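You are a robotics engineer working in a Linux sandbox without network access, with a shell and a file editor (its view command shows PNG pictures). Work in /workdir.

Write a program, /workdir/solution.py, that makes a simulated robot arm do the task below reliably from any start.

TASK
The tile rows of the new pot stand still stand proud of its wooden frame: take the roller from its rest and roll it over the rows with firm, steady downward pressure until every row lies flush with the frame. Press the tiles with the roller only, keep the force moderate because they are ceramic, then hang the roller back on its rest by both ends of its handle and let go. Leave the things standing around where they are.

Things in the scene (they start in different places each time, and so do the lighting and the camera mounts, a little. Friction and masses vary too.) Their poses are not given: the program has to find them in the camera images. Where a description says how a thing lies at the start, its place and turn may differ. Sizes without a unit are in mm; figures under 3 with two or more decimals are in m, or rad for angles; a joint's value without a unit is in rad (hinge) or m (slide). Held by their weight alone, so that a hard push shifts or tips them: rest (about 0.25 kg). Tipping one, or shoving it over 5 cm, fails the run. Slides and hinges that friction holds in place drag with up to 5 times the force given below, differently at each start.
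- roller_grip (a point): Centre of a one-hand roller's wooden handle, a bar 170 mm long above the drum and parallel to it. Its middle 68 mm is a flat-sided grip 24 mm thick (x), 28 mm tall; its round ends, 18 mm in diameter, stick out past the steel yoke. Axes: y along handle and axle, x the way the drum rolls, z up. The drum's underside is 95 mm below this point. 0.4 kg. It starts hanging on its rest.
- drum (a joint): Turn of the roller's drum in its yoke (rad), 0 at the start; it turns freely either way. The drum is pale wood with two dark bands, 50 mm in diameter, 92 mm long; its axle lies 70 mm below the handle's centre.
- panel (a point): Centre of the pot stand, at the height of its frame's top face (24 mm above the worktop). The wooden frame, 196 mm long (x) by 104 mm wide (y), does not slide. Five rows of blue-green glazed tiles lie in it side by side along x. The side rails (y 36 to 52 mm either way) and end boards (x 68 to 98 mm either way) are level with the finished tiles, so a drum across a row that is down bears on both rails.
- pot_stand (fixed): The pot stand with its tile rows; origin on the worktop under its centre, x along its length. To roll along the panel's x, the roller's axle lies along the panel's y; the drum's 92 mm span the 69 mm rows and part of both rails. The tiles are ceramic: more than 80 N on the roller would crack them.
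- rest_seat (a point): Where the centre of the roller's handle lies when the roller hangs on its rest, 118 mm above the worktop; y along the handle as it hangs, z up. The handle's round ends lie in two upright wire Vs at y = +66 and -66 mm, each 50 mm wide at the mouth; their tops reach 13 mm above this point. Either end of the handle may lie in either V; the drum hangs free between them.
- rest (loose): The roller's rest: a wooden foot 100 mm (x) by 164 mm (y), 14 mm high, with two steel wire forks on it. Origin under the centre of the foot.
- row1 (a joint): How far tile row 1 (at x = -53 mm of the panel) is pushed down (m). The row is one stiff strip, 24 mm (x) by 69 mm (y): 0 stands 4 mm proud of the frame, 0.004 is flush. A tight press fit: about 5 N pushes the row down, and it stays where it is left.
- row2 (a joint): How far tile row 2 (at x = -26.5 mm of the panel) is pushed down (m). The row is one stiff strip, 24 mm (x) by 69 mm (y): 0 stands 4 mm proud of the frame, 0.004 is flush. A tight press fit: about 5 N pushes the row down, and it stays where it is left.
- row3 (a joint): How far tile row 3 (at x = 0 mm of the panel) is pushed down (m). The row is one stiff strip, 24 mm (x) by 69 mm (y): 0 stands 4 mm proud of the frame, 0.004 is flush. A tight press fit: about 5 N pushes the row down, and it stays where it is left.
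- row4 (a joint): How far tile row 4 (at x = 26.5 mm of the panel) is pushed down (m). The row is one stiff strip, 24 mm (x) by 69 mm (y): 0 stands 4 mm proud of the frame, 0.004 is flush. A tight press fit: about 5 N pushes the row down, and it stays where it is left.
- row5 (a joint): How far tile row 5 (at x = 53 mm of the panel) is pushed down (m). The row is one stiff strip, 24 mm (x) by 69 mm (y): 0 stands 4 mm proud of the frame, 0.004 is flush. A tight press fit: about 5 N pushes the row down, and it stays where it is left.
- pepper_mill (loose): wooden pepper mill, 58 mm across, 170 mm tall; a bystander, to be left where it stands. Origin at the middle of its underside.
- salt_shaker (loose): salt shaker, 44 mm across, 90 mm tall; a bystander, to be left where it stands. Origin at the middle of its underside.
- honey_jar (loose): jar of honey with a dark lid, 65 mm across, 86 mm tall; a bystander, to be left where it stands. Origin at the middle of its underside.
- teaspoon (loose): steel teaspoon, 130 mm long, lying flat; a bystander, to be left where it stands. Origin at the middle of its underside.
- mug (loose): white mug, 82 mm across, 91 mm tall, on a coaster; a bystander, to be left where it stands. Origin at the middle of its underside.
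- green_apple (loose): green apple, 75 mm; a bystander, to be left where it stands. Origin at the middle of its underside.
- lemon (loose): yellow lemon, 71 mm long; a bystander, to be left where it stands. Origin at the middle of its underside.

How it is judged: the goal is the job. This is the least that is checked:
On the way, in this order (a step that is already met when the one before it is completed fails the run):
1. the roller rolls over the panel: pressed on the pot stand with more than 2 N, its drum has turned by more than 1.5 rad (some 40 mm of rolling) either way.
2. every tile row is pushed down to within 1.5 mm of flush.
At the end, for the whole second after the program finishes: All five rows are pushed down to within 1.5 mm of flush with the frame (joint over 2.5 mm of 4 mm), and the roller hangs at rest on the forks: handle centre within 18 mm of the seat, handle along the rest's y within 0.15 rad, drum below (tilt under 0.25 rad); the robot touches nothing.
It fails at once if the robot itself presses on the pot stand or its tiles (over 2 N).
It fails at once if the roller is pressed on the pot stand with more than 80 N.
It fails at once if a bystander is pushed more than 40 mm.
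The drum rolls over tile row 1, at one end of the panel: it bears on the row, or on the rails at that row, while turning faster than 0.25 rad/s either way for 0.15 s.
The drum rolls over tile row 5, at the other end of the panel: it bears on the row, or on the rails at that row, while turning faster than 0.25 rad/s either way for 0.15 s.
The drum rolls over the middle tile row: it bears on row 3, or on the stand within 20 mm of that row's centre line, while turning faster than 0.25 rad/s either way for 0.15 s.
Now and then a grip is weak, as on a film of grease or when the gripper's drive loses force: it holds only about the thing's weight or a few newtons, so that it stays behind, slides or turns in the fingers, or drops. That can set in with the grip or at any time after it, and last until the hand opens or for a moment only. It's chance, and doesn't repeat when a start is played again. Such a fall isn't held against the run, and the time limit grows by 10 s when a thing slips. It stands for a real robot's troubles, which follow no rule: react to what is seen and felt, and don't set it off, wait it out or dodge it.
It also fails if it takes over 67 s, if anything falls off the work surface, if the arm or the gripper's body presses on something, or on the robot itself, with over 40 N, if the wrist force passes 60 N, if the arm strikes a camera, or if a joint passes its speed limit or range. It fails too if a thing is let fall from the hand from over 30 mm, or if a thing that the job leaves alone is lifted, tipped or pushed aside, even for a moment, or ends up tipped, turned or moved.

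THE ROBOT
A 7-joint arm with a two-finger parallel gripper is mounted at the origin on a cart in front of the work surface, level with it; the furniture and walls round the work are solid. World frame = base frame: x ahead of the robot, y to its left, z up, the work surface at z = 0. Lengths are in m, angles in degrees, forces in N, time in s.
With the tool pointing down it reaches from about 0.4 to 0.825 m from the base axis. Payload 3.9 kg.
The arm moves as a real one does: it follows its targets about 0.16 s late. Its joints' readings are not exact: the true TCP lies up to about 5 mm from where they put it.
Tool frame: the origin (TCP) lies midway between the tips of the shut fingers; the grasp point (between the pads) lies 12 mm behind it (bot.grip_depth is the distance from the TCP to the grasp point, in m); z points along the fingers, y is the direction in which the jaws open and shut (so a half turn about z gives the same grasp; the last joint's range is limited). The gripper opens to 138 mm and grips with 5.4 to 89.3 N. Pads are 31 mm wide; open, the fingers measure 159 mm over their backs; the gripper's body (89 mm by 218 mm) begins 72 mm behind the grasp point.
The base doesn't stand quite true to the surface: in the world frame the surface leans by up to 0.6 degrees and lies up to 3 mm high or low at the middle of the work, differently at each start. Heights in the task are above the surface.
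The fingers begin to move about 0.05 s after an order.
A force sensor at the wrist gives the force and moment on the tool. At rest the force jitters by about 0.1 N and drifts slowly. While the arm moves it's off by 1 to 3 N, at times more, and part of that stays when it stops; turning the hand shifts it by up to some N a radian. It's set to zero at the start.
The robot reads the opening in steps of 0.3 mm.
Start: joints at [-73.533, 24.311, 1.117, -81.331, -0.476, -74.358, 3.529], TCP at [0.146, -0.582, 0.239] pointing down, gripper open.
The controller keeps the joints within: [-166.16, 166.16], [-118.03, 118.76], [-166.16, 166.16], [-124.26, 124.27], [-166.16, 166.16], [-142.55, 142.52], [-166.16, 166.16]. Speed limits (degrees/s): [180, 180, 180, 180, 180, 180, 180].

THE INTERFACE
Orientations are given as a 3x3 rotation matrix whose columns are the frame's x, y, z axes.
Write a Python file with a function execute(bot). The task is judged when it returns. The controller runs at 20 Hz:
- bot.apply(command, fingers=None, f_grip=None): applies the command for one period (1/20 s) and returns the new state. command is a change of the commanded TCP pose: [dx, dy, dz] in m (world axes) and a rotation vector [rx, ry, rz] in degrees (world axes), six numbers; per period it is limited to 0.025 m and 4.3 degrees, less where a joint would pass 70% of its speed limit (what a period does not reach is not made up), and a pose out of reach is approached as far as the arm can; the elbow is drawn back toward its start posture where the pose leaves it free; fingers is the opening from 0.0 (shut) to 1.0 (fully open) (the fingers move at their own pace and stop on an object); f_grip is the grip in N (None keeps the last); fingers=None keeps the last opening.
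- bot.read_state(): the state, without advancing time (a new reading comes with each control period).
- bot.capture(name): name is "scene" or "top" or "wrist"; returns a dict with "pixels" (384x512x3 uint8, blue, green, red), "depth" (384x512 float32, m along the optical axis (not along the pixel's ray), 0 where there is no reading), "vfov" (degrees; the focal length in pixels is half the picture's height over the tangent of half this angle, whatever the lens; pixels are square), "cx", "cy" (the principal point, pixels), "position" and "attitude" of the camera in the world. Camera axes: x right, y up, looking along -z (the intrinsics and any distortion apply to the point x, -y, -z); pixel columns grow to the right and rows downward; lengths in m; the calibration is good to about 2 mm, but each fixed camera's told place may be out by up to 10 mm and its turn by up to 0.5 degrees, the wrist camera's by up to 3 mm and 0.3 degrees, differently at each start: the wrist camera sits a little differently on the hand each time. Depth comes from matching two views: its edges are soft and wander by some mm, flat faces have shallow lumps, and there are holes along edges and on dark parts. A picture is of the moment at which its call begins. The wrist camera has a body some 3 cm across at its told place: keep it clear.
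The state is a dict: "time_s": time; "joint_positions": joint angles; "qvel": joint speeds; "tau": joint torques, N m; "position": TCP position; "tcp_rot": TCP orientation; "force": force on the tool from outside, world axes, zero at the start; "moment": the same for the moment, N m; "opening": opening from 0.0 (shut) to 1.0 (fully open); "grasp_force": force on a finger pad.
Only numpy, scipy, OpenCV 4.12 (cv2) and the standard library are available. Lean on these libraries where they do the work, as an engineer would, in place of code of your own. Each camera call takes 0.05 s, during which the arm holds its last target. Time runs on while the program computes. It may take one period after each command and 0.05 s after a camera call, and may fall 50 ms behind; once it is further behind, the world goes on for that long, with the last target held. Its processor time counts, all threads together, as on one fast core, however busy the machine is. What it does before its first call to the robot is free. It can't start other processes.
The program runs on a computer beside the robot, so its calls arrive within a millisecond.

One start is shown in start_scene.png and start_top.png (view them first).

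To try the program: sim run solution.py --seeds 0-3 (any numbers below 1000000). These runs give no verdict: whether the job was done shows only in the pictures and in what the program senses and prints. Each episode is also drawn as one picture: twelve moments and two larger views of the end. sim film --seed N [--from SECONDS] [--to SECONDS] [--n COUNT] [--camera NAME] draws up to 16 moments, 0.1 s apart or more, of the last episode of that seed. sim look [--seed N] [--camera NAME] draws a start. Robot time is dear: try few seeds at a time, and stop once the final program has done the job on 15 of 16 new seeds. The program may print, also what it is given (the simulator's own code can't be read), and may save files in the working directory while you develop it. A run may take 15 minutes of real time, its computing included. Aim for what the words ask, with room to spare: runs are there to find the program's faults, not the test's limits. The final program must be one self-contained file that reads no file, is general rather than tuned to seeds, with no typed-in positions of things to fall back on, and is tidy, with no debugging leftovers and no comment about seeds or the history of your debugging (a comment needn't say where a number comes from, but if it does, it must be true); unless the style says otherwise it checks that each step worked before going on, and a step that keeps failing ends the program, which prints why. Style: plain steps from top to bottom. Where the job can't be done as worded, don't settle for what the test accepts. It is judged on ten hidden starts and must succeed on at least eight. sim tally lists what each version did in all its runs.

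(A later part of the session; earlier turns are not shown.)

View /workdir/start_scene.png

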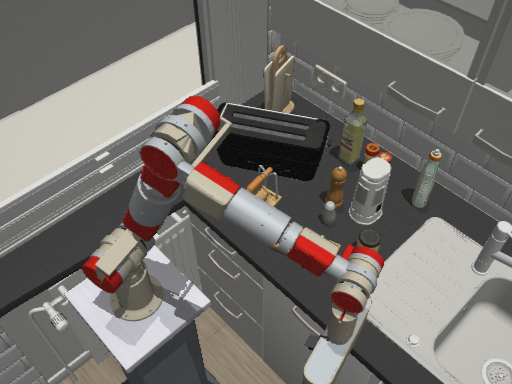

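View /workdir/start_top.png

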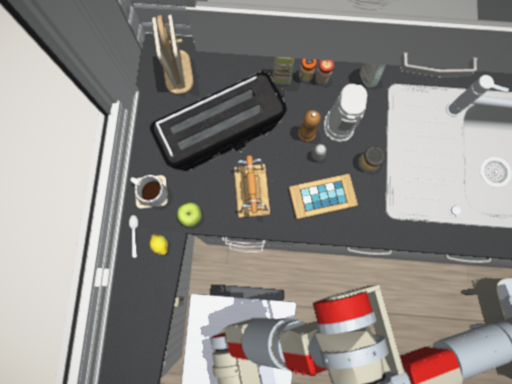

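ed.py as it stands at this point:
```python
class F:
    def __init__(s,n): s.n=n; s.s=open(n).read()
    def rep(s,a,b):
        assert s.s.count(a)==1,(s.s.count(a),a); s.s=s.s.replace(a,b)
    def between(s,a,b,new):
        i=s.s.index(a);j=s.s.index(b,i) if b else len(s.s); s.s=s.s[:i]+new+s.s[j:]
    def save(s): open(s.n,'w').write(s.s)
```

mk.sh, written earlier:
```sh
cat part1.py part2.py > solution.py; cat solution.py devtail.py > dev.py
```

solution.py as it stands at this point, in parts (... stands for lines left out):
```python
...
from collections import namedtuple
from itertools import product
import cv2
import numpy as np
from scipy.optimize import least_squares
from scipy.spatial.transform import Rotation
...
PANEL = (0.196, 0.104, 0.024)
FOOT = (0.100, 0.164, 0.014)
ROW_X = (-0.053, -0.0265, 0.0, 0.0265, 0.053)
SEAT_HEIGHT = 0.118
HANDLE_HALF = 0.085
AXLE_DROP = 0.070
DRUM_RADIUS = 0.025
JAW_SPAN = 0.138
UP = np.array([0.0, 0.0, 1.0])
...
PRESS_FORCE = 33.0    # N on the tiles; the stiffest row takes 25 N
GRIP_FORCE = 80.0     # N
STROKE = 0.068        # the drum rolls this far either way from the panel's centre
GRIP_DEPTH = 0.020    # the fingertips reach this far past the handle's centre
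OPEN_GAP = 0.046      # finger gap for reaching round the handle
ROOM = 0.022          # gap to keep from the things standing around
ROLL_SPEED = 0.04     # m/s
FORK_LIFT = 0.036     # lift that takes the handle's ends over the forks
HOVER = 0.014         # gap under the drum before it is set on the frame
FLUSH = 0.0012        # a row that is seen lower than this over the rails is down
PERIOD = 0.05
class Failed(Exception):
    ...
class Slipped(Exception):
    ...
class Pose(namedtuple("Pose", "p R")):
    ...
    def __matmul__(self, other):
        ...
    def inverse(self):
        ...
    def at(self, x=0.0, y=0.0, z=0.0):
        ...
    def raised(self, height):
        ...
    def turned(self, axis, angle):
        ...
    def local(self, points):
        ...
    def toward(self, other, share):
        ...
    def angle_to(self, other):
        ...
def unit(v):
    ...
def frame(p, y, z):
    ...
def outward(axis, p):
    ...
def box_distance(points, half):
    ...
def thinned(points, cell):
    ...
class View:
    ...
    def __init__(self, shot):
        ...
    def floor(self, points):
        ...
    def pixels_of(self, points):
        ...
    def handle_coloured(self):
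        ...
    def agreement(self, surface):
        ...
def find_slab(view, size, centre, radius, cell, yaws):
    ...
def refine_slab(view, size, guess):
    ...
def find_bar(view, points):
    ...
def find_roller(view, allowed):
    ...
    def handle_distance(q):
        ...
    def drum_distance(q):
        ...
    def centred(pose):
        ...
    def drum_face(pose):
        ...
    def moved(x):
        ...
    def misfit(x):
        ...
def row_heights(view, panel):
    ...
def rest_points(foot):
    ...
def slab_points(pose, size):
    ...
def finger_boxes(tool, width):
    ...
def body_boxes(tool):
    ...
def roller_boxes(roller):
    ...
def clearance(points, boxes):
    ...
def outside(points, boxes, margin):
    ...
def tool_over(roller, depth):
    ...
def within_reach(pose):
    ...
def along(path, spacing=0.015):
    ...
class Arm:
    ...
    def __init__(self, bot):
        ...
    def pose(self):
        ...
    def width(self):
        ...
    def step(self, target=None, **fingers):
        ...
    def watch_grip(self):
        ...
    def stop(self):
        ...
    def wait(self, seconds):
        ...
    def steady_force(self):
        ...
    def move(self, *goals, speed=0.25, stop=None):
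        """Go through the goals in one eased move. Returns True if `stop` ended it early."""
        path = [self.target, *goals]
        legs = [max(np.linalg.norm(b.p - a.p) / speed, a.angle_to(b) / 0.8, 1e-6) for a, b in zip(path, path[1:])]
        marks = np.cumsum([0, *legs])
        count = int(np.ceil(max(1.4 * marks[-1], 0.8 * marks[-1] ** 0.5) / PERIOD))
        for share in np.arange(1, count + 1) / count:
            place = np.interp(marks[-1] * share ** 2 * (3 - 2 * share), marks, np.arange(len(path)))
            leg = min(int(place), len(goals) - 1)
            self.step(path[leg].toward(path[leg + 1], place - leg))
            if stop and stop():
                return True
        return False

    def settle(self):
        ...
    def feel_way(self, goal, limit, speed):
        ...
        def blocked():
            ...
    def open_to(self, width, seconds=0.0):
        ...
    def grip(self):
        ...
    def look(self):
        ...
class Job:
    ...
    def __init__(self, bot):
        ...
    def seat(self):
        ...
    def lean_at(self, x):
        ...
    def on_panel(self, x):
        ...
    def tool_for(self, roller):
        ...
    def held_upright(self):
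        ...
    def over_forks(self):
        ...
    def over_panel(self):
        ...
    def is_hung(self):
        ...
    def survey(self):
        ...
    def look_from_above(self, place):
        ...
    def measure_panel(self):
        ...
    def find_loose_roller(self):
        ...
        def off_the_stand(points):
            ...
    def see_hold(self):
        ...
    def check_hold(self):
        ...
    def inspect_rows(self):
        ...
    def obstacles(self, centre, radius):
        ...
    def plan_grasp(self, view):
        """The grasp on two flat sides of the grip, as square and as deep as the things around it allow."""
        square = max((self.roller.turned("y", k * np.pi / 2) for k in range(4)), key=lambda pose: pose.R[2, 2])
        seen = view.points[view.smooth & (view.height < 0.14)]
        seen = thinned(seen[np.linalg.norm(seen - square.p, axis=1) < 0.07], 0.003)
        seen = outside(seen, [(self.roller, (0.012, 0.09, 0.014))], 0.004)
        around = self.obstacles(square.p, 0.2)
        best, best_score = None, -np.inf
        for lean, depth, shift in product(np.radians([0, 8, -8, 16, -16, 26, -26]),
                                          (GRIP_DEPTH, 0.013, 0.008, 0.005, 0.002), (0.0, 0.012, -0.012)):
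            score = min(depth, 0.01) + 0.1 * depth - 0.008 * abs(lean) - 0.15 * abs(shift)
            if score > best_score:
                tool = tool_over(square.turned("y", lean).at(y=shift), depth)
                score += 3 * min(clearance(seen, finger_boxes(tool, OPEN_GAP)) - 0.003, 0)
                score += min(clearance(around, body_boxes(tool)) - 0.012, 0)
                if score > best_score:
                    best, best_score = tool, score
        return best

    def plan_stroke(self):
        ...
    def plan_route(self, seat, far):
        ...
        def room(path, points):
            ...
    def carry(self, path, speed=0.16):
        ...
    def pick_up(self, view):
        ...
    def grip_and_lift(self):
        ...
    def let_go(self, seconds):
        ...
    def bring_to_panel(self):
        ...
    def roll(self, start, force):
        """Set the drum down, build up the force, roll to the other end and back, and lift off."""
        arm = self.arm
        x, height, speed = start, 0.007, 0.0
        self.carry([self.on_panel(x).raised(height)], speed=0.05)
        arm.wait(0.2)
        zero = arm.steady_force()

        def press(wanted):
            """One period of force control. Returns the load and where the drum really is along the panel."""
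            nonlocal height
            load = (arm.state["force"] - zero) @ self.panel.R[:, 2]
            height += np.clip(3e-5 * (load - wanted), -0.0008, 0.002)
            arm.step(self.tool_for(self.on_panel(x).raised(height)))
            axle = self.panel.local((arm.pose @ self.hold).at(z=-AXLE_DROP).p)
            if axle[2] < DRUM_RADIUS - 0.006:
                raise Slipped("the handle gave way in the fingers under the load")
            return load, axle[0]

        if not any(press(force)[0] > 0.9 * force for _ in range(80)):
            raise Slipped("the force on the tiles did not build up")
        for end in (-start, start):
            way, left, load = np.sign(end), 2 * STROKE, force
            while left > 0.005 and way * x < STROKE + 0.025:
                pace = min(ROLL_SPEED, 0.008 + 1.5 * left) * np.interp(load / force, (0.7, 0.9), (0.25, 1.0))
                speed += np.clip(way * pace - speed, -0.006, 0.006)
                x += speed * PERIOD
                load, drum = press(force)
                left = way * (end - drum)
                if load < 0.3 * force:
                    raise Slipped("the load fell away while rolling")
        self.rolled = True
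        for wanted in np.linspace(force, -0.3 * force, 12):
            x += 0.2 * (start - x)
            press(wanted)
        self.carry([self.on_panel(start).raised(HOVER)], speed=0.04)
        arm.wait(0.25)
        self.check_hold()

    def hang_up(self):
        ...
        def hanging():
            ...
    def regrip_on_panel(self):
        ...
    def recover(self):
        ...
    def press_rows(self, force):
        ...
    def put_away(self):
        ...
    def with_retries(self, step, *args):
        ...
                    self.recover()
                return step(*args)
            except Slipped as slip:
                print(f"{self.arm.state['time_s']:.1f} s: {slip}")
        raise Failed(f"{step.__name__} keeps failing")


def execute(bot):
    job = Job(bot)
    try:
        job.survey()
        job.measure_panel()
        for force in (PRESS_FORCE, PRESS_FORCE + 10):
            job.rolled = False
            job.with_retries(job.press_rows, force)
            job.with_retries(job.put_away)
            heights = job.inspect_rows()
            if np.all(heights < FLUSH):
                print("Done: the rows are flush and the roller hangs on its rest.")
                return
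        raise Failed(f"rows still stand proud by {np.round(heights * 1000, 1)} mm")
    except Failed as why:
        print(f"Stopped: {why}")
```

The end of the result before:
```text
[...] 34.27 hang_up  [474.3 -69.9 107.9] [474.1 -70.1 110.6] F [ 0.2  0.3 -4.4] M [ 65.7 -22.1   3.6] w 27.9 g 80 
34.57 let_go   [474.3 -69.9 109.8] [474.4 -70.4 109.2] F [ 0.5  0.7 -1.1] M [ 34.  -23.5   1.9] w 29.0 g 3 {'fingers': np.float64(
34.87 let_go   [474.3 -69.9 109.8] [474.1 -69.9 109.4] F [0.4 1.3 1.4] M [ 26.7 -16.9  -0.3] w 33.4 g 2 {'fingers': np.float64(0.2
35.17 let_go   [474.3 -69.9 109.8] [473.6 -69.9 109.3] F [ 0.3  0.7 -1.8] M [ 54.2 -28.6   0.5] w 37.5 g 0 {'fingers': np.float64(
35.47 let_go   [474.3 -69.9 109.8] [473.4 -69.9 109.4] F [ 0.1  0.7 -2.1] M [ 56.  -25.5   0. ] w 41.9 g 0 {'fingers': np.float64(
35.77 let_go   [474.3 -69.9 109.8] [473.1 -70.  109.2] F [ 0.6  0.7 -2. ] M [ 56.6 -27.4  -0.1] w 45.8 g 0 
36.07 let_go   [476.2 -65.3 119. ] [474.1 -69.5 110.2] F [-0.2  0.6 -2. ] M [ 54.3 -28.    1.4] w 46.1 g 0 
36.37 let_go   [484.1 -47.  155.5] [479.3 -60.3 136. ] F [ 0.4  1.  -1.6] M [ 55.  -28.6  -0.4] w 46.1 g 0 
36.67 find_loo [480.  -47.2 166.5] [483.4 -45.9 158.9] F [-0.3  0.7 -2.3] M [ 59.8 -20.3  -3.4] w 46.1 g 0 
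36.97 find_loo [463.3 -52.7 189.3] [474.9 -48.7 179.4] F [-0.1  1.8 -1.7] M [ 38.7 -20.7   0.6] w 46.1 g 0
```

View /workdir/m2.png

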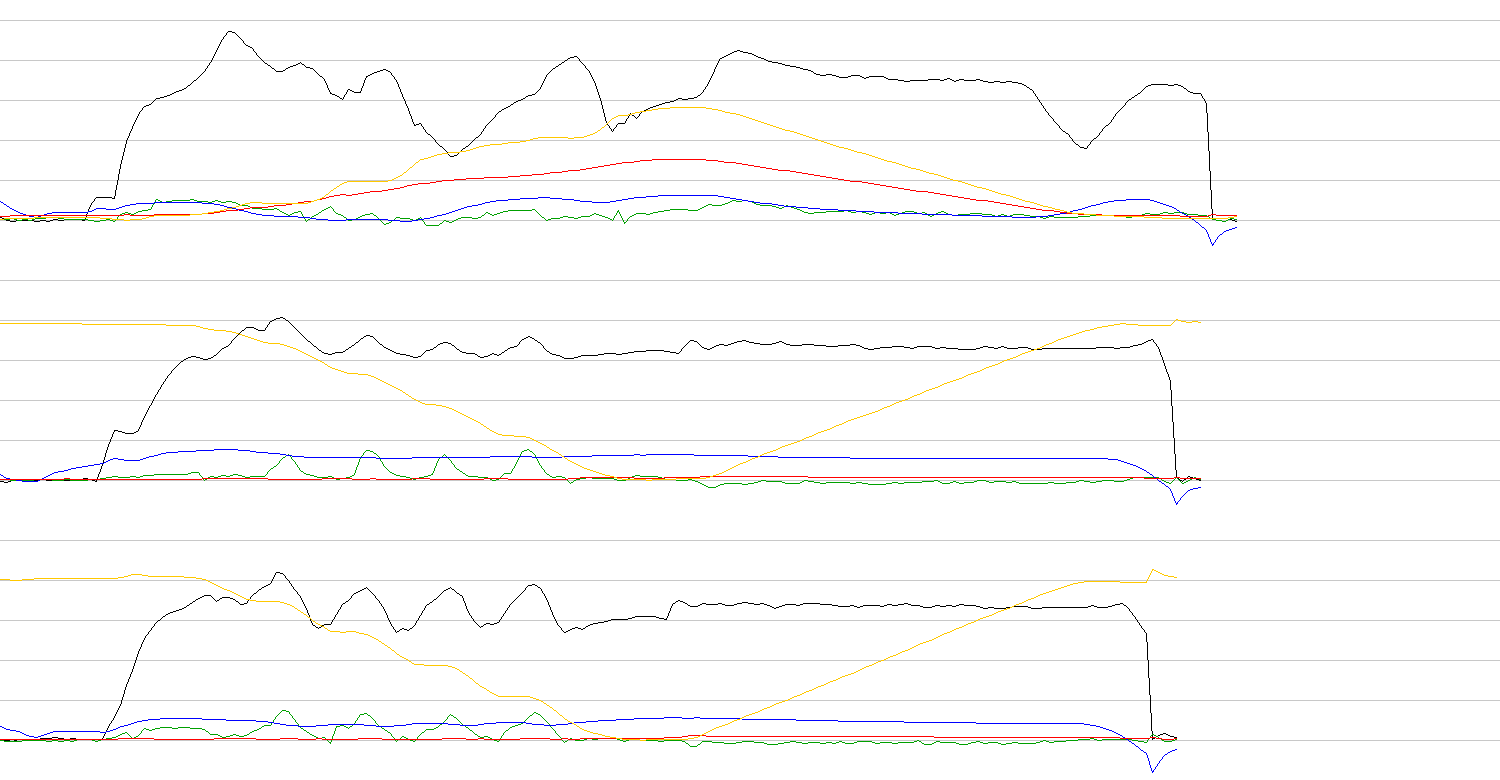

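```bash
cd /workdir; python3 -c "
import pickle,numpy as np
np.set_printoptions(precision=1,suppress=True,linewidth=200)
for k in ('466971','320156','275967','94980'):
  L=pickle.load(open(f'd/r_{k}.pkl','rb'))['log']
  v=np.array([abs(l[2]['qvel']).max() for l in L]);i=v.argmax();q=np.array([l[2]['joint_positions'] for l in L]);print(k,q.min(0),q.max(0))
  for l in L[i-6:i+7:3]: print('  ',round(l[2]['time_s'],2),l[3],l[2]['position']*1000,l[2]['joint_positions'],l[2]['qvel'])
"
```

```text
466971 [ -73.3    4.1  -13.7 -123.7  -22.6  -79.9  -57.6] [ 19.7  29.8  14.7 -81.8  18.7 -26.3  45.3]
   29.32 carry [ 407.3 -191.1  210.8] [ -11.9    6.   -13.7 -110.9    7.8  -54.4  -45.2] [  0.1 -10.6   0.   15.4  -5.9 -25.2   7.3]
   29.47 carry [ 405.4 -196.8  232.1] [ -11.4    4.6  -13.6 -109.2    5.4  -57.   -40.6] [ 19.9  -6.8  -6.7   1.8 -35.1  -3.4  66.3]
   29.62 carry [ 413.1 -185.2  239. ] [  -7.4    4.1  -11.9 -109.1   -0.9  -57.5  -26.9] [ 31.8  -0.1  23.6  -2.2 -51.   -3.9 132.4]
   29.77 carry [ 427.7 -157.   241.9] [  -2.2    4.4   -9.  -109.1   -7.5  -58.7  -12.6] [ 29.8   7.   15.8  -0.3 -33.6 -12.6  95.7]
   29.92 carry [ 433.7 -142.5  240.9] [   1.7    6.    -7.3 -108.5  -13.   -61.4    0.6] [ 25.   13.5  10.2   9.1 -31.4 -19.   80.6]
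320156 [ -73.3    2.9   -9.3 -111.6   -3.1 -103.6  -56.4] [  0.8  45.5  17.7 -60.8  24.3 -42.3  43.5]
   4.33 find_loose_roller [ 452.7 -111.8  215. ] [ -16.4    9.7    8.1 -105.1   -2.   -65.1   19.6] [-20.3   7.1  -9.6   8.2   1.3  -1.2 -71.5]
   4.47 find_loose_roller [ 452.  -149.2  214.2] [ -19.8   11.     6.8 -103.6   -1.8  -65.3    8.3] [-24.1   9.6  -7.7  11.4   1.2  -1.8 -78.4]
   4.62 find_loose_roller [ 451.2 -189.6  213.4] [ -23.6   12.6    5.8 -101.7   -1.7  -65.6   -3.7] [-26.   11.9  -5.1  14.6   0.6  -3.1 -80.3]
   4.78 find_loose_roller [ 450.3 -230.5  212.5] [-27.5  14.5   5.3 -99.3  -1.7 -66.2 -15.6] [-26.   13.2  -2.2  17.   -0.   -4.1 -77. ]
   4.92 find_loose_roller [ 449.5 -269.1  211.5] [-31.3  16.5   5.1 -96.6  -1.7 -66.8 -26.6] [-23.9  13.5   0.1  17.9   0.   -5.  -68.8]
275967 [ -73.3    2.9   -9.3 -111.6   -3.1  -74.3  -52.2] [  0.8  31.9  17.7 -81.3  23.7 -41.8  43.5]
   32.62 inspect_rows [ 454.1 -274.7  214.3] [-25.8  17.8  -2.3 -94.7   0.7 -66.8 -28.7] [ 28.7 -11.7  -3.8 -16.5   0.9   4.8  67.9]
   32.77 inspect_rows [ 457.1 -234.6  214.6] [-21.2  16.   -2.8 -97.1   0.7 -66.1 -17.8] [ 31.4 -11.3  -2.2 -15.2   0.3   4.1  76.6]
   32.92 inspect_rows [ 460.1 -192.4  214.8] [-16.4  14.5  -3.  -99.2   0.7 -65.6  -6. ] [ 32.5  -9.7  -0.4 -12.7   0.    2.7  80.3]
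   33.08 inspect_rows [ 462.9 -148.8  214.9] [ -11.4   13.2   -3.  -100.9    0.7  -65.3    6. ] [34.2 -7.3 -0.1 -9.4  0.1  1.5 78.2]
   33.23 inspect_rows [ 464.3 -111.5  215.1] [  -7.1   12.3   -3.  -102.     0.7  -65.1   17. ] [24.5 -4.8  1.4 -6.  -0.7 -0.3 69.8]
94980 [ -73.8    6.8   -9.7 -111.3  -25.4  -78.3  -34.4] [ 20.2  31.1  14.6 -81.8   2.3 -39.3  40.2]
   21.77 carry [ 441.9 -239.9  209.4] [-19.1  15.3  -5.1 -99.4  -1.  -64.4 -17.3] [ -0.3  -8.5   0.   15.   -0.6 -23.4   0.4]
   21.93 carry [ 441.6 -240.8  232.2] [-18.5  14.1  -5.3 -97.6  -1.9 -67.1 -16. ] [ 16.2  -7.8  -5.6   2.3 -15.8  -5.4  26.3]
   22.07 carry [ 446.9 -228.4  242.9] [-14.6  13.1  -5.4 -97.8  -5.5 -67.6  -9.2] [ 32.7  -4.4   7.2  -4.7 -26.8   3.5  64.2]
   22.23 carry [ 460.9 -196.3  243.4] [ -9.2  12.9  -4.1 -98.9  -9.8 -67.5  -0.3] [ 41.5   0.1   4.   -6.5 -28.8  -2.4  56. ]
   22.38 carry [ 467.2 -171.3  245.9] [ -4.2  12.9  -3.5 -99.5 -13.9 -68.4   8.1] [ 29.1   0.2   2.8  -2.  -26.2 -11.2  53. ]
```

```bash
cd /workdir; python3 - <<'E'
from ed import F
f=F('part2.py')
f.rep("a.angle_to(b) / 0.8","a.angle_to(b) / 0.65")
f.rep('''                if load < 0.3 * force:
                    raise Slipped("the load fell away while rolling")
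''','')
f.rep("min(ROLL_SPEED, 0.008","min(top_speed, 0.008")
f.rep("        x, height, speed = start, 0.007, 0.0\n","        x, height, speed = start, 0.007, 0.0\n        top_speed = ROLL_SPEED / (1 + 2 * sum(self.leans.values()))    # turning the wrist under load upsets the force\n")
f.rep('''        seen = outside(seen, [(self.roller, (0.012, 0.09, 0.014))], 0.004)
''','''        seen = np.vstack([outside(seen, [(self.roller, (0.012, 0.09, 0.014))], 0.004), slab_points(self.panel, PANEL)])
''')
f.rep("OPEN_GAP)) - 0.003, 0)","OPEN_GAP)) - 0.004, 0)")
f.between("def execute",None,'''def execute(bot):
    job = Job(bot)
    try:
        job.survey()
        job.measure_panel()
        for force in (PRESS_FORCE, PRESS_FORCE + 7):
            job.rolled = False
            job.with_retries(job.press_rows, force)
            job.with_retries(job.put_away)
            heights = job.inspect_rows()
            if np.all(heights < FLUSH):
                break
        else:
            raise Failed(f"rows still stand proud by {np.round(heights * 1000, 1)} mm")
    except Failed as why:
        print(f"Stopped: {why}")
        return
    off_seat = np.linalg.norm(job.roller.p - job.seat.p)
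    print(f"Done: the highest row is {heights.max() * 1000:+.1f} mm from flush, "
          f"and the roller hangs {off_seat * 1000:.0f} mm from its seat.")
''')
f.save()
E
sh mk.sh; cat solution.py; awk 'length>125' solution.py
```

```text
"""Roll the pot stand's tile rows flush with the hand roller, then hang the roller back on its rest."""
from collections import namedtuple
from itertools import product

import cv2
import numpy as np
from scipy.optimize import least_squares
from scipy.spatial.transform import Rotation

cv2.setNumThreads(1)

# Sizes of the things (m). Slabs are (x size, y size, height).
PANEL = (0.196, 0.104, 0.024)
FOOT = (0.100, 0.164, 0.014)
ROW_X = (-0.053, -0.0265, 0.0, 0.0265, 0.053)
SEAT_HEIGHT = 0.118
HANDLE_HALF = 0.085
AXLE_DROP = 0.070
DRUM_RADIUS = 0.025
JAW_SPAN = 0.138
UP = np.array([0.0, 0.0, 1.0])

# How the job is done.
PRESS_FORCE = 33.0    # N on the tiles; the stiffest row takes 25 N
GRIP_FORCE = 80.0     # N
STROKE = 0.068        # the drum rolls this far either way from the panel's centre
GRIP_DEPTH = 0.020    # the fingertips reach this far past the handle's centre
OPEN_GAP = 0.046      # finger gap for reaching round the handle
ROOM = 0.022          # gap to keep from the things standing around
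ROLL_SPEED = 0.04     # m/s
FORK_LIFT = 0.036     # lift that takes the handle's ends over the forks
HOVER = 0.014         # gap under the drum before it is set on the frame
FLUSH = 0.0012        # a row that is seen lower than this over the rails is down
PERIOD = 0.05


class Failed(Exception):
    """A step did not work and the program cannot go on."""


class Slipped(Exception):
    """The roller is no longer held as it should be."""


# ---------------------------------------------------------------- geometry

class Pose(namedtuple("Pose", "p R")):
    """A position and a rotation matrix."""

    def __matmul__(self, other):
        return Pose(self.p + self.R @ other.p, self.R @ other.R)

    def inverse(self):
        return Pose(-self.R.T @ self.p, self.R.T)

    def at(self, x=0.0, y=0.0, z=0.0):
        """This pose shifted along its own axes."""
        return Pose(self.p + self.R @ (x, y, z), self.R)

    def raised(self, height):
        return Pose(self.p + height * UP, self.R)

    def turned(self, axis, angle):
        """This pose turned about one of its own axes."""
        return Pose(self.p, self.R @ Rotation.from_euler(axis, angle).as_matrix())

    def local(self, points):
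        return (points - self.p) @ self.R

    def toward(self, other, share):
        turn = Rotation.from_matrix(other.R @ self.R.T).as_rotvec()
        return Pose(self.p + share * (other.p - self.p), Rotation.from_rotvec(share * turn).as_matrix() @ self.R)

    def angle_to(self, other):
        return Rotation.from_matrix(other.R @ self.R.T).magnitude()


def unit(v):
    return v / np.linalg.norm(v)


def frame(p, y, z):
    """The pose at p with the given y axis and its z axis as near z as that allows."""
    y = unit(np.asarray(y, float))
    x = unit(np.cross(y, z))
    return Pose(np.asarray(p, float), np.column_stack([x, y, np.cross(x, y)]))


def outward(axis, p):
    """The axis or its opposite, whichever points away from the robot at p."""
    return axis if axis[:2] @ p[:2] >= 0 else -axis


def box_distance(points, half):
    """Signed distance from a box centred on the origin."""
    d = np.abs(points) - half
    return np.linalg.norm(np.maximum(d, 0), axis=-1) + np.minimum(d.max(axis=-1), 0)


def thinned(points, cell):
    return points[np.unique(np.floor(points / cell).astype(np.int64) @ (1, 1 << 20, 1 << 40), return_index=True)[1]]


# ---------------------------------------------------------------- vision

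class View:
    """One picture as world points, heights over the worktop and colours balanced on the worktop's grey."""

    def __init__(self, shot):
        depth = shot["depth"]
        rows, cols = depth.shape
        self.camera = Pose(np.asarray(shot["position"]), np.asarray(shot["attitude"]))
        self.focal = rows / 2 / np.tan(np.radians(shot["vfov"]) / 2)
        self.centre = shot["cx"], shot["cy"]
        u, v = np.meshgrid(np.arange(cols) - shot["cx"], np.arange(rows) - shot["cy"])
        rays = np.dstack([u / self.focal, -v / self.focal, -np.ones(depth.shape)])
        self.points = (rays * depth[..., None]) @ self.camera.R.T + self.camera.p
        reach = np.hypot(self.points[..., 0], self.points[..., 1])
        self.valid = (depth > 0) & (self.points[..., 0] > 0.25) & (reach < 0.9) & (self.points[..., 2] > -0.03)
        kernel = np.ones((3, 3), np.uint8)
        span = cv2.dilate(depth, kernel) - cv2.erode(np.where(depth > 0, depth, np.float32(9)), kernel)
        self.smooth = self.valid & (span < 0.008 + 0.02 * depth)

        raw = cv2.cvtColor(shot["pixels"], cv2.COLOR_BGR2HSV)
        worktop = self.smooth & (self.points[..., 2] < 0.025) & (raw[..., 1] < 70)
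        if worktop.sum() < 2000:
            raise Failed("the camera does not see the worktop")
        worktop &= raw[..., 2] < 1.6 * np.percentile(raw[..., 2][worktop], 35)
        sample = self.points[worktop][::7]
        terms = np.column_stack([sample[:, :2], np.ones(len(sample))])
        keep = np.ones(len(sample), bool)
        for _ in range(3):
            self.plane = np.linalg.lstsq(terms[keep], sample[keep, 2], rcond=None)[0]
            error = np.abs(terms @ self.plane - sample[:, 2])
            keep = error < 3 * np.median(error)
        self.normal = unit(np.r_[-self.plane[:2], 1.0])
        self.height = self.points[..., 2] - self.floor(self.points)

        grey = shot["pixels"][worktop][::7].mean(axis=0)
        balanced = cv2.transform(shot["pixels"], np.diag(grey.min() / grey))
        hue, self.saturation, value = cv2.split(cv2.cvtColor(balanced, cv2.COLOR_BGR2HSV))
        self.wooden = self.smooth & (hue > 4) & (hue < 36) & (value > 30)
        self.green = shot["pixels"][..., 1]
        self.depth = depth

    def floor(self, points):
        """The worktop's z under the points."""
        return points[..., :2] @ self.plane[:2] + self.plane[2]

    def pixels_of(self, points):
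        q = self.camera.local(points)
        return ((self.centre[0] - self.focal * q[..., 0] / q[..., 2]).astype(np.float32),
                (self.centre[1] + self.focal * q[..., 1] / q[..., 2]).astype(np.float32))

    def handle_coloured(self):
        """Broad patches of deeper colour than the pale wood; bright light washes both out."""
        limit = np.interp(np.arange(256), (150, 200, 230, 255), (157, 141, 120, 90))
        deep = (self.saturation > limit[self.green]).astype(np.uint8)
        return self.wooden & (cv2.morphologyEx(deep, cv2.MORPH_OPEN, np.ones((5, 5), np.uint8)) > 0)

    def agreement(self, surface):
        """For rows of surface points: +1 if the camera sees a face there, -1 if not, 0 if the place is hidden."""
        seen = cv2.remap(self.depth, *self.pixels_of(surface), cv2.INTER_NEAREST)
        beyond = seen + self.camera.local(surface)[..., 2]
        return np.where(np.abs(beyond) < 0.005, 1.0, np.where(beyond > -0.025, -1.0, 0.0))


def find_slab(view, size, centre, radius, cell, yaws):
    """Fit a slab of known size lying on the worktop. Returns its top face's pose and the share of it seen.

    A spot at the slab's height counts for the slab if the camera sees a face there, against it if
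    the camera sees past it, and not at all if something higher hides it."""
    length, width, height = size
    face = np.abs(view.height - height - 0.001) < 0.007
    evidence = np.where(view.valid, face.astype(np.float32) - (view.height < height - 0.006), np.float32(0))
    n = int(radius / cell)
    x, y = np.meshgrid(*[np.arange(-n, n + 1) * cell] * 2)
    grid = np.dstack([x + centre[0], y + centre[1], np.zeros_like(x)])
    grid[..., 2] = view.floor(grid) + height
    plan = cv2.remap(evidence, *view.pixels_of(grid), cv2.INTER_LINEAR)
    window = [np.clip(s / 2 / cell + 0.5 - np.abs(np.arange(-int(s / 2 / cell) - 1, int(s / 2 / cell) + 2)), 0, 1)
              for s in (length, width)]
    fits = []
    for yaw in yaws:
        turn = cv2.getRotationMatrix2D((n, n), np.degrees(yaw), 1.0)
        score = cv2.sepFilter2D(cv2.warpAffine(plan, turn, plan.shape), -1, *[w / w.sum() for w in window],
                                borderType=cv2.BORDER_CONSTANT)
        _, share, _, spot = cv2.minMaxLoc(cv2.GaussianBlur(score, (0, 0), 1.0))
        fits.append((share, yaw, (cv2.invertAffineTransform(turn) @ (*spot, 1) - n) * cell))
    share, yaw, offset = max(fits, key=lambda fit: fit[0])
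    p = np.r_[centre[:2] + offset, 0.0]
    p[2] = view.floor(p) + height
    across = outward(np.array([-np.sin(yaw), np.cos(yaw), 0.0]), p)
    return frame(p, across - view.normal * (across @ view.normal), view.normal), share


def refine_slab(view, size, guess):
    """The slab's pose near the guess, or None if too little of it shows."""
    yaw = np.arctan2(guess.R[1, 0], guess.R[0, 0])
    pose, _ = find_slab(view, size, guess.p, 0.16, 0.003, yaw + np.radians(np.arange(-24, 25, 3)))
    yaw = np.arctan2(pose.R[1, 0], pose.R[0, 0])
    pose, share = find_slab(view, size, pose.p, 0.12, 0.0012, yaw + np.radians(np.arange(-3, 3.1, 0.5)))
    return pose if share > 0.25 else None


def find_bar(view, points):
    """A rough pose (y along it) of the slim, roughly level bar that most of the points lie on, or None."""
    points = thinned(points, 0.004)
    if len(points) < 40:
        return None
    random = np.random.default_rng(0)
    a, b = points[random.integers(len(points), size=(2, 6000))]
    length = np.linalg.norm(b - a, axis=1)
    usable = np.flatnonzero((length > 0.05) & (length < 0.16) & (np.abs(b - a)[:, 2] < 0.6 * length))
    best, best_score = None, 35
    for i in usable[:250]:
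        offset = points - (a[i] + b[i]) / 2
        along = offset @ ((b[i] - a[i]) / length[i])
        across = np.sqrt(np.maximum(np.einsum("ij,ij->i", offset, offset) - along ** 2, 0))
        on = (across < 0.014) & (np.abs(along) < HANDLE_HALF)
        score = on.sum() - 2 * np.sum((across > 0.02) & (across < 0.045) & (np.abs(along) < HANDLE_HALF))
        if score > best_score:
            best, best_score = on, score
    if best is None:
        return None
    mean = points[best].mean(axis=0)
    axis = np.linalg.svd(points[best] - mean, full_matrices=False)[2][0]
    return frame(mean - 0.008 * unit(view.camera.p - mean), outward(axis, mean), UP)


def find_roller(view, allowed):
    """The roller's pose (handle centre, y away from the robot, z from drum to handle), or None.

    `allowed` picks, out of an array of points, those that may belong to the handle."""
    coloured = view.points[view.handle_coloured()]
    coloured = thinned(coloured[allowed(coloured)], 0.002)
    pose = find_bar(view, coloured)
    if pose is None:
        return None

    def handle_distance(q):
        grip = box_distance(q[:, ::2], (0.007, 0.009)) - 0.005
        return np.where(np.abs(q[:, 1]) < 0.034, grip, np.hypot(q[:, 0], q[:, 2]) - 0.009)

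    def drum_distance(q):
        return np.hypot(q[:, 0], q[:, 2] + AXLE_DROP) - DRUM_RADIUS

    def centred(pose):
        """The pose slid to the handle's middle (from the far end if the near one is hidden), and its points."""
        q = pose.local(coloured)
        near_axis = np.flatnonzero(np.hypot(q[:, 0], q[:, 2]) < 0.019)
        order = near_axis[np.argsort(q[near_axis, 1])]
        run = max(np.split(order, np.flatnonzero(np.diff(q[order, 1]) > 0.012) + 1), key=len)
        near, far = np.percentile(q[run, 1], [0.3, 99.7])
        whole = abs(far - near - 2 * HANDLE_HALF) < 0.012
        return pose.at(y=(near + far) / 2 if whole else far + 0.002 - HANDLE_HALF), coloured[run]

    def drum_face(pose):
        """Points on the side of the drum that faces the camera."""
        axle = pose.at(z=-AXLE_DROP)
        x, _, z = axle.local(view.camera.p)
        angle, y = np.meshgrid(np.arctan2(x, z) + np.linspace(-1, 1, 9), np.linspace(-0.04, 0.04, 9))
        return np.dstack([DRUM_RADIUS * np.sin(angle), y, DRUM_RADIUS * np.cos(angle)]).reshape(-1, 3) @ axle.R.T + axle.p

    pose, handle = centred(pose)
    swings = [pose.turned("y", angle) for angle in np.radians(np.arange(-140, 141, 3))]
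    support = view.agreement(np.array([drum_face(swing) for swing in swings])).sum(axis=1)
    if support.max() < 4:
        return None
    pose = swings[np.argmax(support)]
    q = pose.local(view.points[view.wooden])
    drum = thinned(view.points[view.wooden][(np.abs(drum_distance(q)) < 0.006) & (np.abs(q[:, 1]) < 0.04)], 0.003)
    handle = thinned(handle, 0.004)

    def moved(x):
        return pose @ Pose(np.array([x[0], 0, x[1]]), Rotation.from_rotvec(x[2:]).as_matrix())

    def misfit(x):
        trial = moved(x)
        return np.r_[handle_distance(trial.local(handle)), drum_distance(trial.local(drum))]

    fit = least_squares(misfit, np.zeros(5), loss="soft_l1", f_scale=0.001, x_scale=[1, 1, 15, 15, 15], max_nfev=15)
    return centred(moved(fit.x))[0] if np.median(np.abs(fit.fun)) < 0.002 else None


def row_heights(view, panel):
    """How far each tile row stands above the rails beside it (m); nan for a row that is hidden."""
    q = panel.local(view.points[view.smooth])
    q = q[(np.abs(q[:, 0]) < 0.095) & (np.abs(q[:, 1]) < 0.05) & (np.abs(q[:, 2]) < 0.012)]
    heights = []
    for x in ROW_X:
        strip = q[np.abs(q[:, 0] - x) < 0.008]
        parts = [strip[np.abs(strip[:, 1] - y) < half, 2] for y, half in ((0, 0.028), (0.043, 0.004), (-0.043, 0.004))]
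        tile, left, right = [np.median(part) if len(part) > 10 else np.nan for part in parts]
        heights.append(tile - (left + right) / 2)
    return np.array(heights)


# ---------------------------------------------------------------- room to move

def rest_points(foot):
    """Points on the rest's two wire forks."""
    corners = np.array([(-0.042, 0), (-0.032, 0.114), (0, 0.088), (0.032, 0.114), (0.042, 0)])
    wire = np.vstack([np.linspace(a, b, 14) for a, b in zip(corners, corners[1:])])
    return np.vstack([np.insert(wire, 1, y, axis=1) for y in (-0.066, 0.066)]) @ foot.R.T + foot.p


def slab_points(pose, size):
    x, y = np.meshgrid(*[np.linspace(-s / 2, s / 2, int(s / 0.008)) for s in size[:2]])
    return np.column_stack([x.ravel(), y.ravel(), np.zeros(x.size)]) @ pose.R.T + pose.p


def finger_boxes(tool, width):
    """Boxes, each a pose and its half sizes, round the two fingers."""
    return [(tool.at(y=side * (width / 2 + 0.0053), z=-0.042), (0.0155, 0.0053, 0.042)) for side in (-1, 1)]


def body_boxes(tool):
    """Boxes round the gripper's body, the camera and the wrist."""
    return [(tool.at(z=-0.144), (0.045, 0.109, 0.06)), (tool.at(0.076, 0.024, -0.177), (0.02, 0.02, 0.02)),
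            (tool.at(y=-0.03, z=-0.31), (0.05, 0.065, 0.11))]


def roller_boxes(roller):
    """Boxes round the handle, the yoke and the drum."""
    return [(roller, (0.011, HANDLE_HALF, 0.011)), (roller.at(z=-0.035), (0.008, 0.054, 0.035)),
            (roller.at(z=-AXLE_DROP), (0.023, 0.05, 0.023))]


def clearance(points, boxes):
    return min(box_distance(pose.local(points), half).min(initial=1.0) for pose, half in boxes)
< truncated lines 332-548 >
...e(self.foot.p + error, self.foot.R)
        self.panel = panel

    def find_loose_roller(self):
        """Look for the roller where it was last known, then over the rest and the panel. Returns the picture."""

        def off_the_stand(points):
            return box_distance(self.panel.at(z=-PANEL[2] / 2).local(points), np.array(PANEL) / 2) > 0.005

        for place in (self.roller, self.seat, self.panel):
            view = self.look_from_above(place)
            roller = find_roller(view, off_the_stand)
            if roller and np.linalg.norm((roller.p - place.p)[:2]) > 0.06:
                view = self.look_from_above(roller)
                roller = find_roller(view, off_the_stand)
            if roller:
                self.roller = roller
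                self.foot = refine_slab(view, FOOT, self.foot) or self.foot
                return view
        raise Failed("the roller is nowhere to be seen")

    def see_hold(self):
        """Measure how the roller sits in the hand; the last measure stands if it does not show."""
        view, tool = self.arm.look()
        roller = find_roller(view, lambda points: box_distance(tool.at(z=-0.02).local(points), (0.11, 0.025, 0.05)) < 0)
        if roller:
            self.hold = tool.inverse() @ roller
        self.roller = tool @ self.hold
        return view

    def check_hold(self):
        """See that the roller has not moved in the fingers since it was last measured. Returns the picture."""
        before = self.hold
        view = self.see_hold()
        if np.linalg.norm(self.hold.p - before.p) > 0.005:
            raise Slipped("the roller slid in the fingers")
        return view

    def inspect_rows(self):
        """How far each row stands proud, seen from above the panel."""
        return row_heights(self.look_from_above(self.panel), self.panel)

    # -- planning

    def obstacles(self, centre, radius):
        """Points near the centre that neither the hand nor the roller may touch."""
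        return np.vstack([self.standing[np.linalg.norm((self.standing - centre)[:, :2], axis=1) < radius],
                          rest_points(self.foot)])

    def plan_grasp(self, view):
        """The grasp on two flat sides of the grip, as square and as deep as the things around it allow."""
        square = max((self.roller.turned("y", k * np.pi / 2) for k in range(4)), key=lambda pose: pose.R[2, 2])
        seen = view.points[view.smooth & (view.height < 0.14)]
        seen = thinned(seen[np.linalg.norm(seen - square.p, axis=1) < 0.07], 0.003)
        seen = np.vstack([outside(seen, [(self.roller, (0.012, 0.09, 0.014))], 0.004), slab_points(self.panel, PANEL)])
        around = self.obstacles(square.p, 0.2)
        best, best_score = None, -np.inf
        for lean, depth, shift in product(np.radians([0, 8, -8, 16, -16, 26, -26]),
                                          (GRIP_DEPTH, 0.013, 0.008, 0.005, 0.002), (0.0, 0.012, -0.012)):
            score = min(depth, 0.01) + 0.1 * depth - 0.008 * abs(lean) - 0.15 * abs(shift)
            if score > best_score:
                tool = tool_over(square.turned("y", lean).at(y=shift), depth)
                score += 3 * min(clearance(seen, finger_boxes(tool, OPEN_GAP)) - 0.004, 0)
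                score += min(clearance(around, body_boxes(tool)) - 0.012, 0)
                if score > best_score:
                    best, best_score = tool, score
        return best

    def plan_stroke(self):
        """Lean the roller back from a panel end where the wide gripper would meet something tall."""
        around = self.obstacles(self.panel.p, 0.3)
        self.track, self.leans = 0.0, {-1: 0.0, 1: 0.0}
        if min(clearance(around, roller_boxes(self.on_panel(x))) for x in np.linspace(-STROKE, STROKE, 7)) < ROOM:
            self.track = -0.005
        for side in (-1, 1):
            for lean in np.radians([0, 6, 11, 15, 19]):
                self.leans[side] = lean
                room = min(clearance(around, body_boxes(self.tool_for(self.on_panel(side * STROKE * share))))
                           for share in (0.5, 1.12))
                if room >= ROOM:
                    break
            if room < 0.003:
                raise Failed("there is no room for the gripper at the end of the panel")

    def plan_route(self, seat, far):
        """Roller poses from the seat to a far pose: the way out of the forks, and the way on from there.

        The lowest and straightest route with enough room is taken."""
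        middle = (seat.p + far.p) / 2
        around = np.vstack([self.obstacles(middle, 0.38), slab_points(self.panel, PANEL)])
        others = self.standing[np.linalg.norm((self.standing - seat.p)[:, :2], axis=1) < 0.28]

        def room(path, points):
            """The least gap along the path; the search is cut short once it cannot beat the best route."""
            least = np.inf
            for pose in along(path):
                least = min(least, clearance(points, roller_boxes(pose) + body_boxes(self.tool_for(pose))))
                if least <= best_room:
                    break
            return least

        best, best_room = None, -np.inf
        lifted = seat.raised(FORK_LIFT)
        sideways = np.sign(self.seat.local(far.p)[0]) * self.seat.R[:, 0]
        wanted = min(ROOM, room([seat], others) - 0.002, room([far], around) - 0.002)
        for way_out in ([lifted, Pose(lifted.p + 0.085 * sideways, seat.R)], [lifted, seat.raised(0.13)],
                        [lifted, seat.raised(0.175)]):
            room_out = room(way_out, others)
            start = way_out[-1]
            for keep_height, back in product((False, True), (0.0, 0.03, 0.06, 0.1)):
                if room_out <= best_room:
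                    break
                vias = [within_reach(start.toward(far, share).at(y=-back)) for share in (0.15, 0.85)]
                if keep_height:
                    vias = [via.raised(start.p[2] - via.p[2]) for via in (*vias, far)]
                free = min(room_out, room([start, *vias, far], around))
                if free > best_room:
                    best, best_room = (way_out, [*vias, far]), free
                if free >= wanted:
                    return best
        return best

    # -- handling

    def carry(self, path, speed=0.16):
        self.arm.move(*[self.tool_for(pose) for pose in path], speed=speed)

    def pick_up(self, view):
        """Grip the handle of the roller just seen."""
        arm = self.arm
        grasp = self.plan_grasp(view)
        arm.step(fingers=OPEN_GAP / JAW_SPAN)
        above = grasp.at(z=-0.05)
        arm.move(above.raised(max(0.0, 0.14 - above.p[2])), above, speed=0.2)
        arm.settle()
        if arm.feel_way(grasp, 6.0, 0.07):
            raise Slipped("the fingers met something on their way to the grip")
        self.grip_and_lift()

    def grip_and_lift(self):
        """Close the fingers and lift a little, to see that the roller comes along."""
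        self.hold = self.arm.pose.inverse() @ self.roller
        self.arm.grip()
        self.see_hold()
        self.arm.move(self.arm.target.raised(HOVER), speed=0.05)
        self.arm.wait(0.25)
        self.check_hold()

    def let_go(self, seconds):
        """Open the fingers over the given time and draw them back off the handle."""
        if self.hold:
            self.roller = self.arm.pose @ self.hold
        self.hold = None
        self.arm.open_to(OPEN_GAP, seconds)
        clear = self.arm.target.at(z=-0.055)
        self.arm.move(clear, clear.raised(max(0.0, 0.16 - clear.p[2])), speed=0.15)

    def bring_to_panel(self):
        """Bring the roller just over the panel's end nearest the rest. Returns that end's x."""
        self.plan_stroke()
        x = STROKE * np.sign(self.panel.local(self.seat.p)[0])
        hover = self.on_panel(x).raised(HOVER)
        if self.over_forks():
            way_out, way_on = self.plan_route(self.seat, hover)
            self.carry(way_out + way_on)
        else:
            self.carry([hover])
        self.arm.settle()
        self.check_hold()
        return x

    def roll(self, start, force):
        """Set the drum down, build up the force, roll to the other end and back, and lift off."""
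        arm = self.arm
        x, height, speed = start, 0.007, 0.0
        top_speed = ROLL_SPEED / (1 + 2 * sum(self.leans.values()))    # turning the wrist under load upsets the force
        self.carry([self.on_panel(x).raised(height)], speed=0.05)
        arm.wait(0.2)
        zero = arm.steady_force()

        def press(wanted):
            """One period of force control. Returns the load and where the drum really is along the panel."""
            nonlocal height
            load = (arm.state["force"] - zero) @ self.panel.R[:, 2]
            height += np.clip(3e-5 * (load - wanted), -0.0008, 0.002)
            arm.step(self.tool_for(self.on_panel(x).raised(height)))
            axle = self.panel.local((arm.pose @ self.hold).at(z=-AXLE_DROP).p)
            if axle[2] < DRUM_RADIUS - 0.006:
                raise Slipped("the handle gave way in the fingers under the load")
            return load, axle[0]

        if not any(press(force)[0] > 0.9 * force for _ in range(80)):
            raise Slipped("the force on the tiles did not build up")
        for end in (-start, start):
            way, left, load = np.sign(end), 2 * STROKE, force
            while left > 0.005 and way * x < STROKE + 0.025:
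                pace = min(top_speed, 0.008 + 1.5 * left) * np.interp(load / force, (0.7, 0.9), (0.25, 1.0))
                speed += np.clip(way * pace - speed, -0.006, 0.006)
                x += speed * PERIOD
                load, drum = press(force)
                left = way * (end - drum)
        self.rolled = True
        for wanted in np.linspace(force, -0.3 * force, 12):
            x += 0.2 * (start - x)
            press(wanted)
        self.carry([self.on_panel(start).raised(HOVER)], speed=0.04)
        arm.wait(0.25)
        self.check_hold()

    def hang_up(self):
        """Lay both ends of the handle in the forks and let go."""
        arm = self.arm

        def hanging():
            """The seat, turned about the handle as far as need be if the drum is held out sideways."""
            swing = np.arctan2(*(self.seat.inverse() @ tool_over(self.seat, 0.0) @ self.hold).R[::2, 2])
            return self.seat.turned("y", swing - np.clip(swing, -0.5, 0.5))

        if not self.over_forks():
            here = arm.target @ self.hold
            way_out, way_on = self.plan_route(hanging(), here.raised(max(0.0, self.seat.p[2] + 0.01 - here.p[2])))
            self.carry(way_on[::-1] + way_out[-1:])
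            arm.settle()
            self.foot = refine_slab(self.check_hold(), FOOT, self.foot) or self.foot
            self.carry([hanging().raised(FORK_LIFT)], speed=0.12)
        self.carry([hanging().raised(min(0.022, self.seat.local(self.roller.p)[2]))], speed=0.1)
        arm.wait(0.15)
        arm.feel_way(self.tool_for(hanging().raised(-0.003)), 5.0, 0.03)
        self.let_go(0.2 if self.held_upright() else 1.2)

    def regrip_on_panel(self):
        """Stand the roller on its drum and take a fresh grip, too quickly for it to topple."""
        arm = self.arm
        x, _, z = self.panel.local(self.roller.at(z=-AXLE_DROP).p)
        if z > DRUM_RADIUS + 0.002:
            arm.feel_way(arm.target.raised(DRUM_RADIUS - z), 4.0, 0.04)
        upright = [spot for spot in np.linspace(-STROKE, STROKE, 69) if abs(self.lean_at(spot)) < 0.02]
        self.roller = self.on_panel(min(upright, key=lambda spot: abs(spot - x)))
        fresh = tool_over(self.roller, GRIP_DEPTH)
        width = arm.width
        if fresh.p[2] < arm.pose.p[2] - 0.008:
            arm.open_to(width + 0.0015)
        arm.move(fresh, speed=0.06)
        arm.wait(0.25)
        arm.step(fingers=(width + 0.014) / JAW_SPAN)
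        arm.step()
        self.grip_and_lift()

    def recover(self):
        """After a slip, get either a fresh grip or an empty hand clear of the roller."""
        arm = self.arm
        arm.held = None
        arm.stop()
        arm.wait(0.3)
        if not (self.hold and 0.015 < arm.width < 0.04):
            self.hold = None
            self.roller = Pose(arm.pose.p, self.roller.R)
            self.let_go(0.0)
            return
        self.see_hold()
        if self.over_panel() and self.hold.R[2, 2] < -np.cos(0.7):
            self.regrip_on_panel()
        elif self.roller.p[2] < self.seat.p[2] - 0.04:
            axle = self.roller.at(z=-AXLE_DROP).p
            arm.feel_way(arm.target.raised(min(self.foot.p[2] - FOOT[2] + DRUM_RADIUS - axle[2], -0.002)), 3.0, 0.04)
            self.let_go(0.3)
        else:
            arm.watch_grip()
            self.hang_up()

    # -- the two halves of the job

    def press_rows(self, force):
        """Take the roller and roll the rows. A roller that had fallen over is hung first, to right it."""
        if self.rolled:
            return
        if not self.hold:
            self.pick_up(self.find_loose_roller())
        if not (self.held_upright() and (self.over_forks() or self.over_panel())):
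            self.hang_up()
            self.pick_up(self.find_loose_roller())
        if not self.held_upright():
            raise Slipped("the roller is not upright in the hand")
        self.roll(self.bring_to_panel(), force)

    def put_away(self):
        """Get the roller onto its rest and see that it hangs there."""
        if self.hold:
            self.hang_up()
        view = self.find_loose_roller()
        if not self.is_hung():
            self.pick_up(view)
            self.hang_up()
            self.find_loose_roller()
        if not self.is_hung():
            raise Slipped("the roller does not hang in both forks")

    def with_retries(self, step, *args):
        """Do a step; after a slip, recover and do it again."""
        for attempt in range(5):
            try:
                if attempt:
                    self.recover()
                return step(*args)
            except Slipped as slip:
                print(f"{self.arm.state['time_s']:.1f} s: {slip}")
        raise Failed(f"{step.__name__} keeps failing")


def execute(bot):
    job = Job(bot)
    try:
        job.survey()
        job.measure_panel()
        for force in (PRESS_FORCE, PRESS_FORCE + 7):
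            job.rolled = False
            job.with_retries(job.press_rows, force)
            job.with_retries(job.put_away)
            heights = job.inspect_rows()
            if np.all(heights < FLUSH):
                break
        else:
            raise Failed(f"rows still stand proud by {np.round(heights * 1000, 1)} mm")
    except Failed as why:
        print(f"Stopped: {why}")
        return
    off_seat = np.linalg.norm(job.roller.p - job.seat.p)
    print(f"Done: the highest row is {heights.max() * 1000:+.1f} mm from flush, "
          f"and the roller hangs {off_seat * 1000:.0f} mm from its seat.")
```

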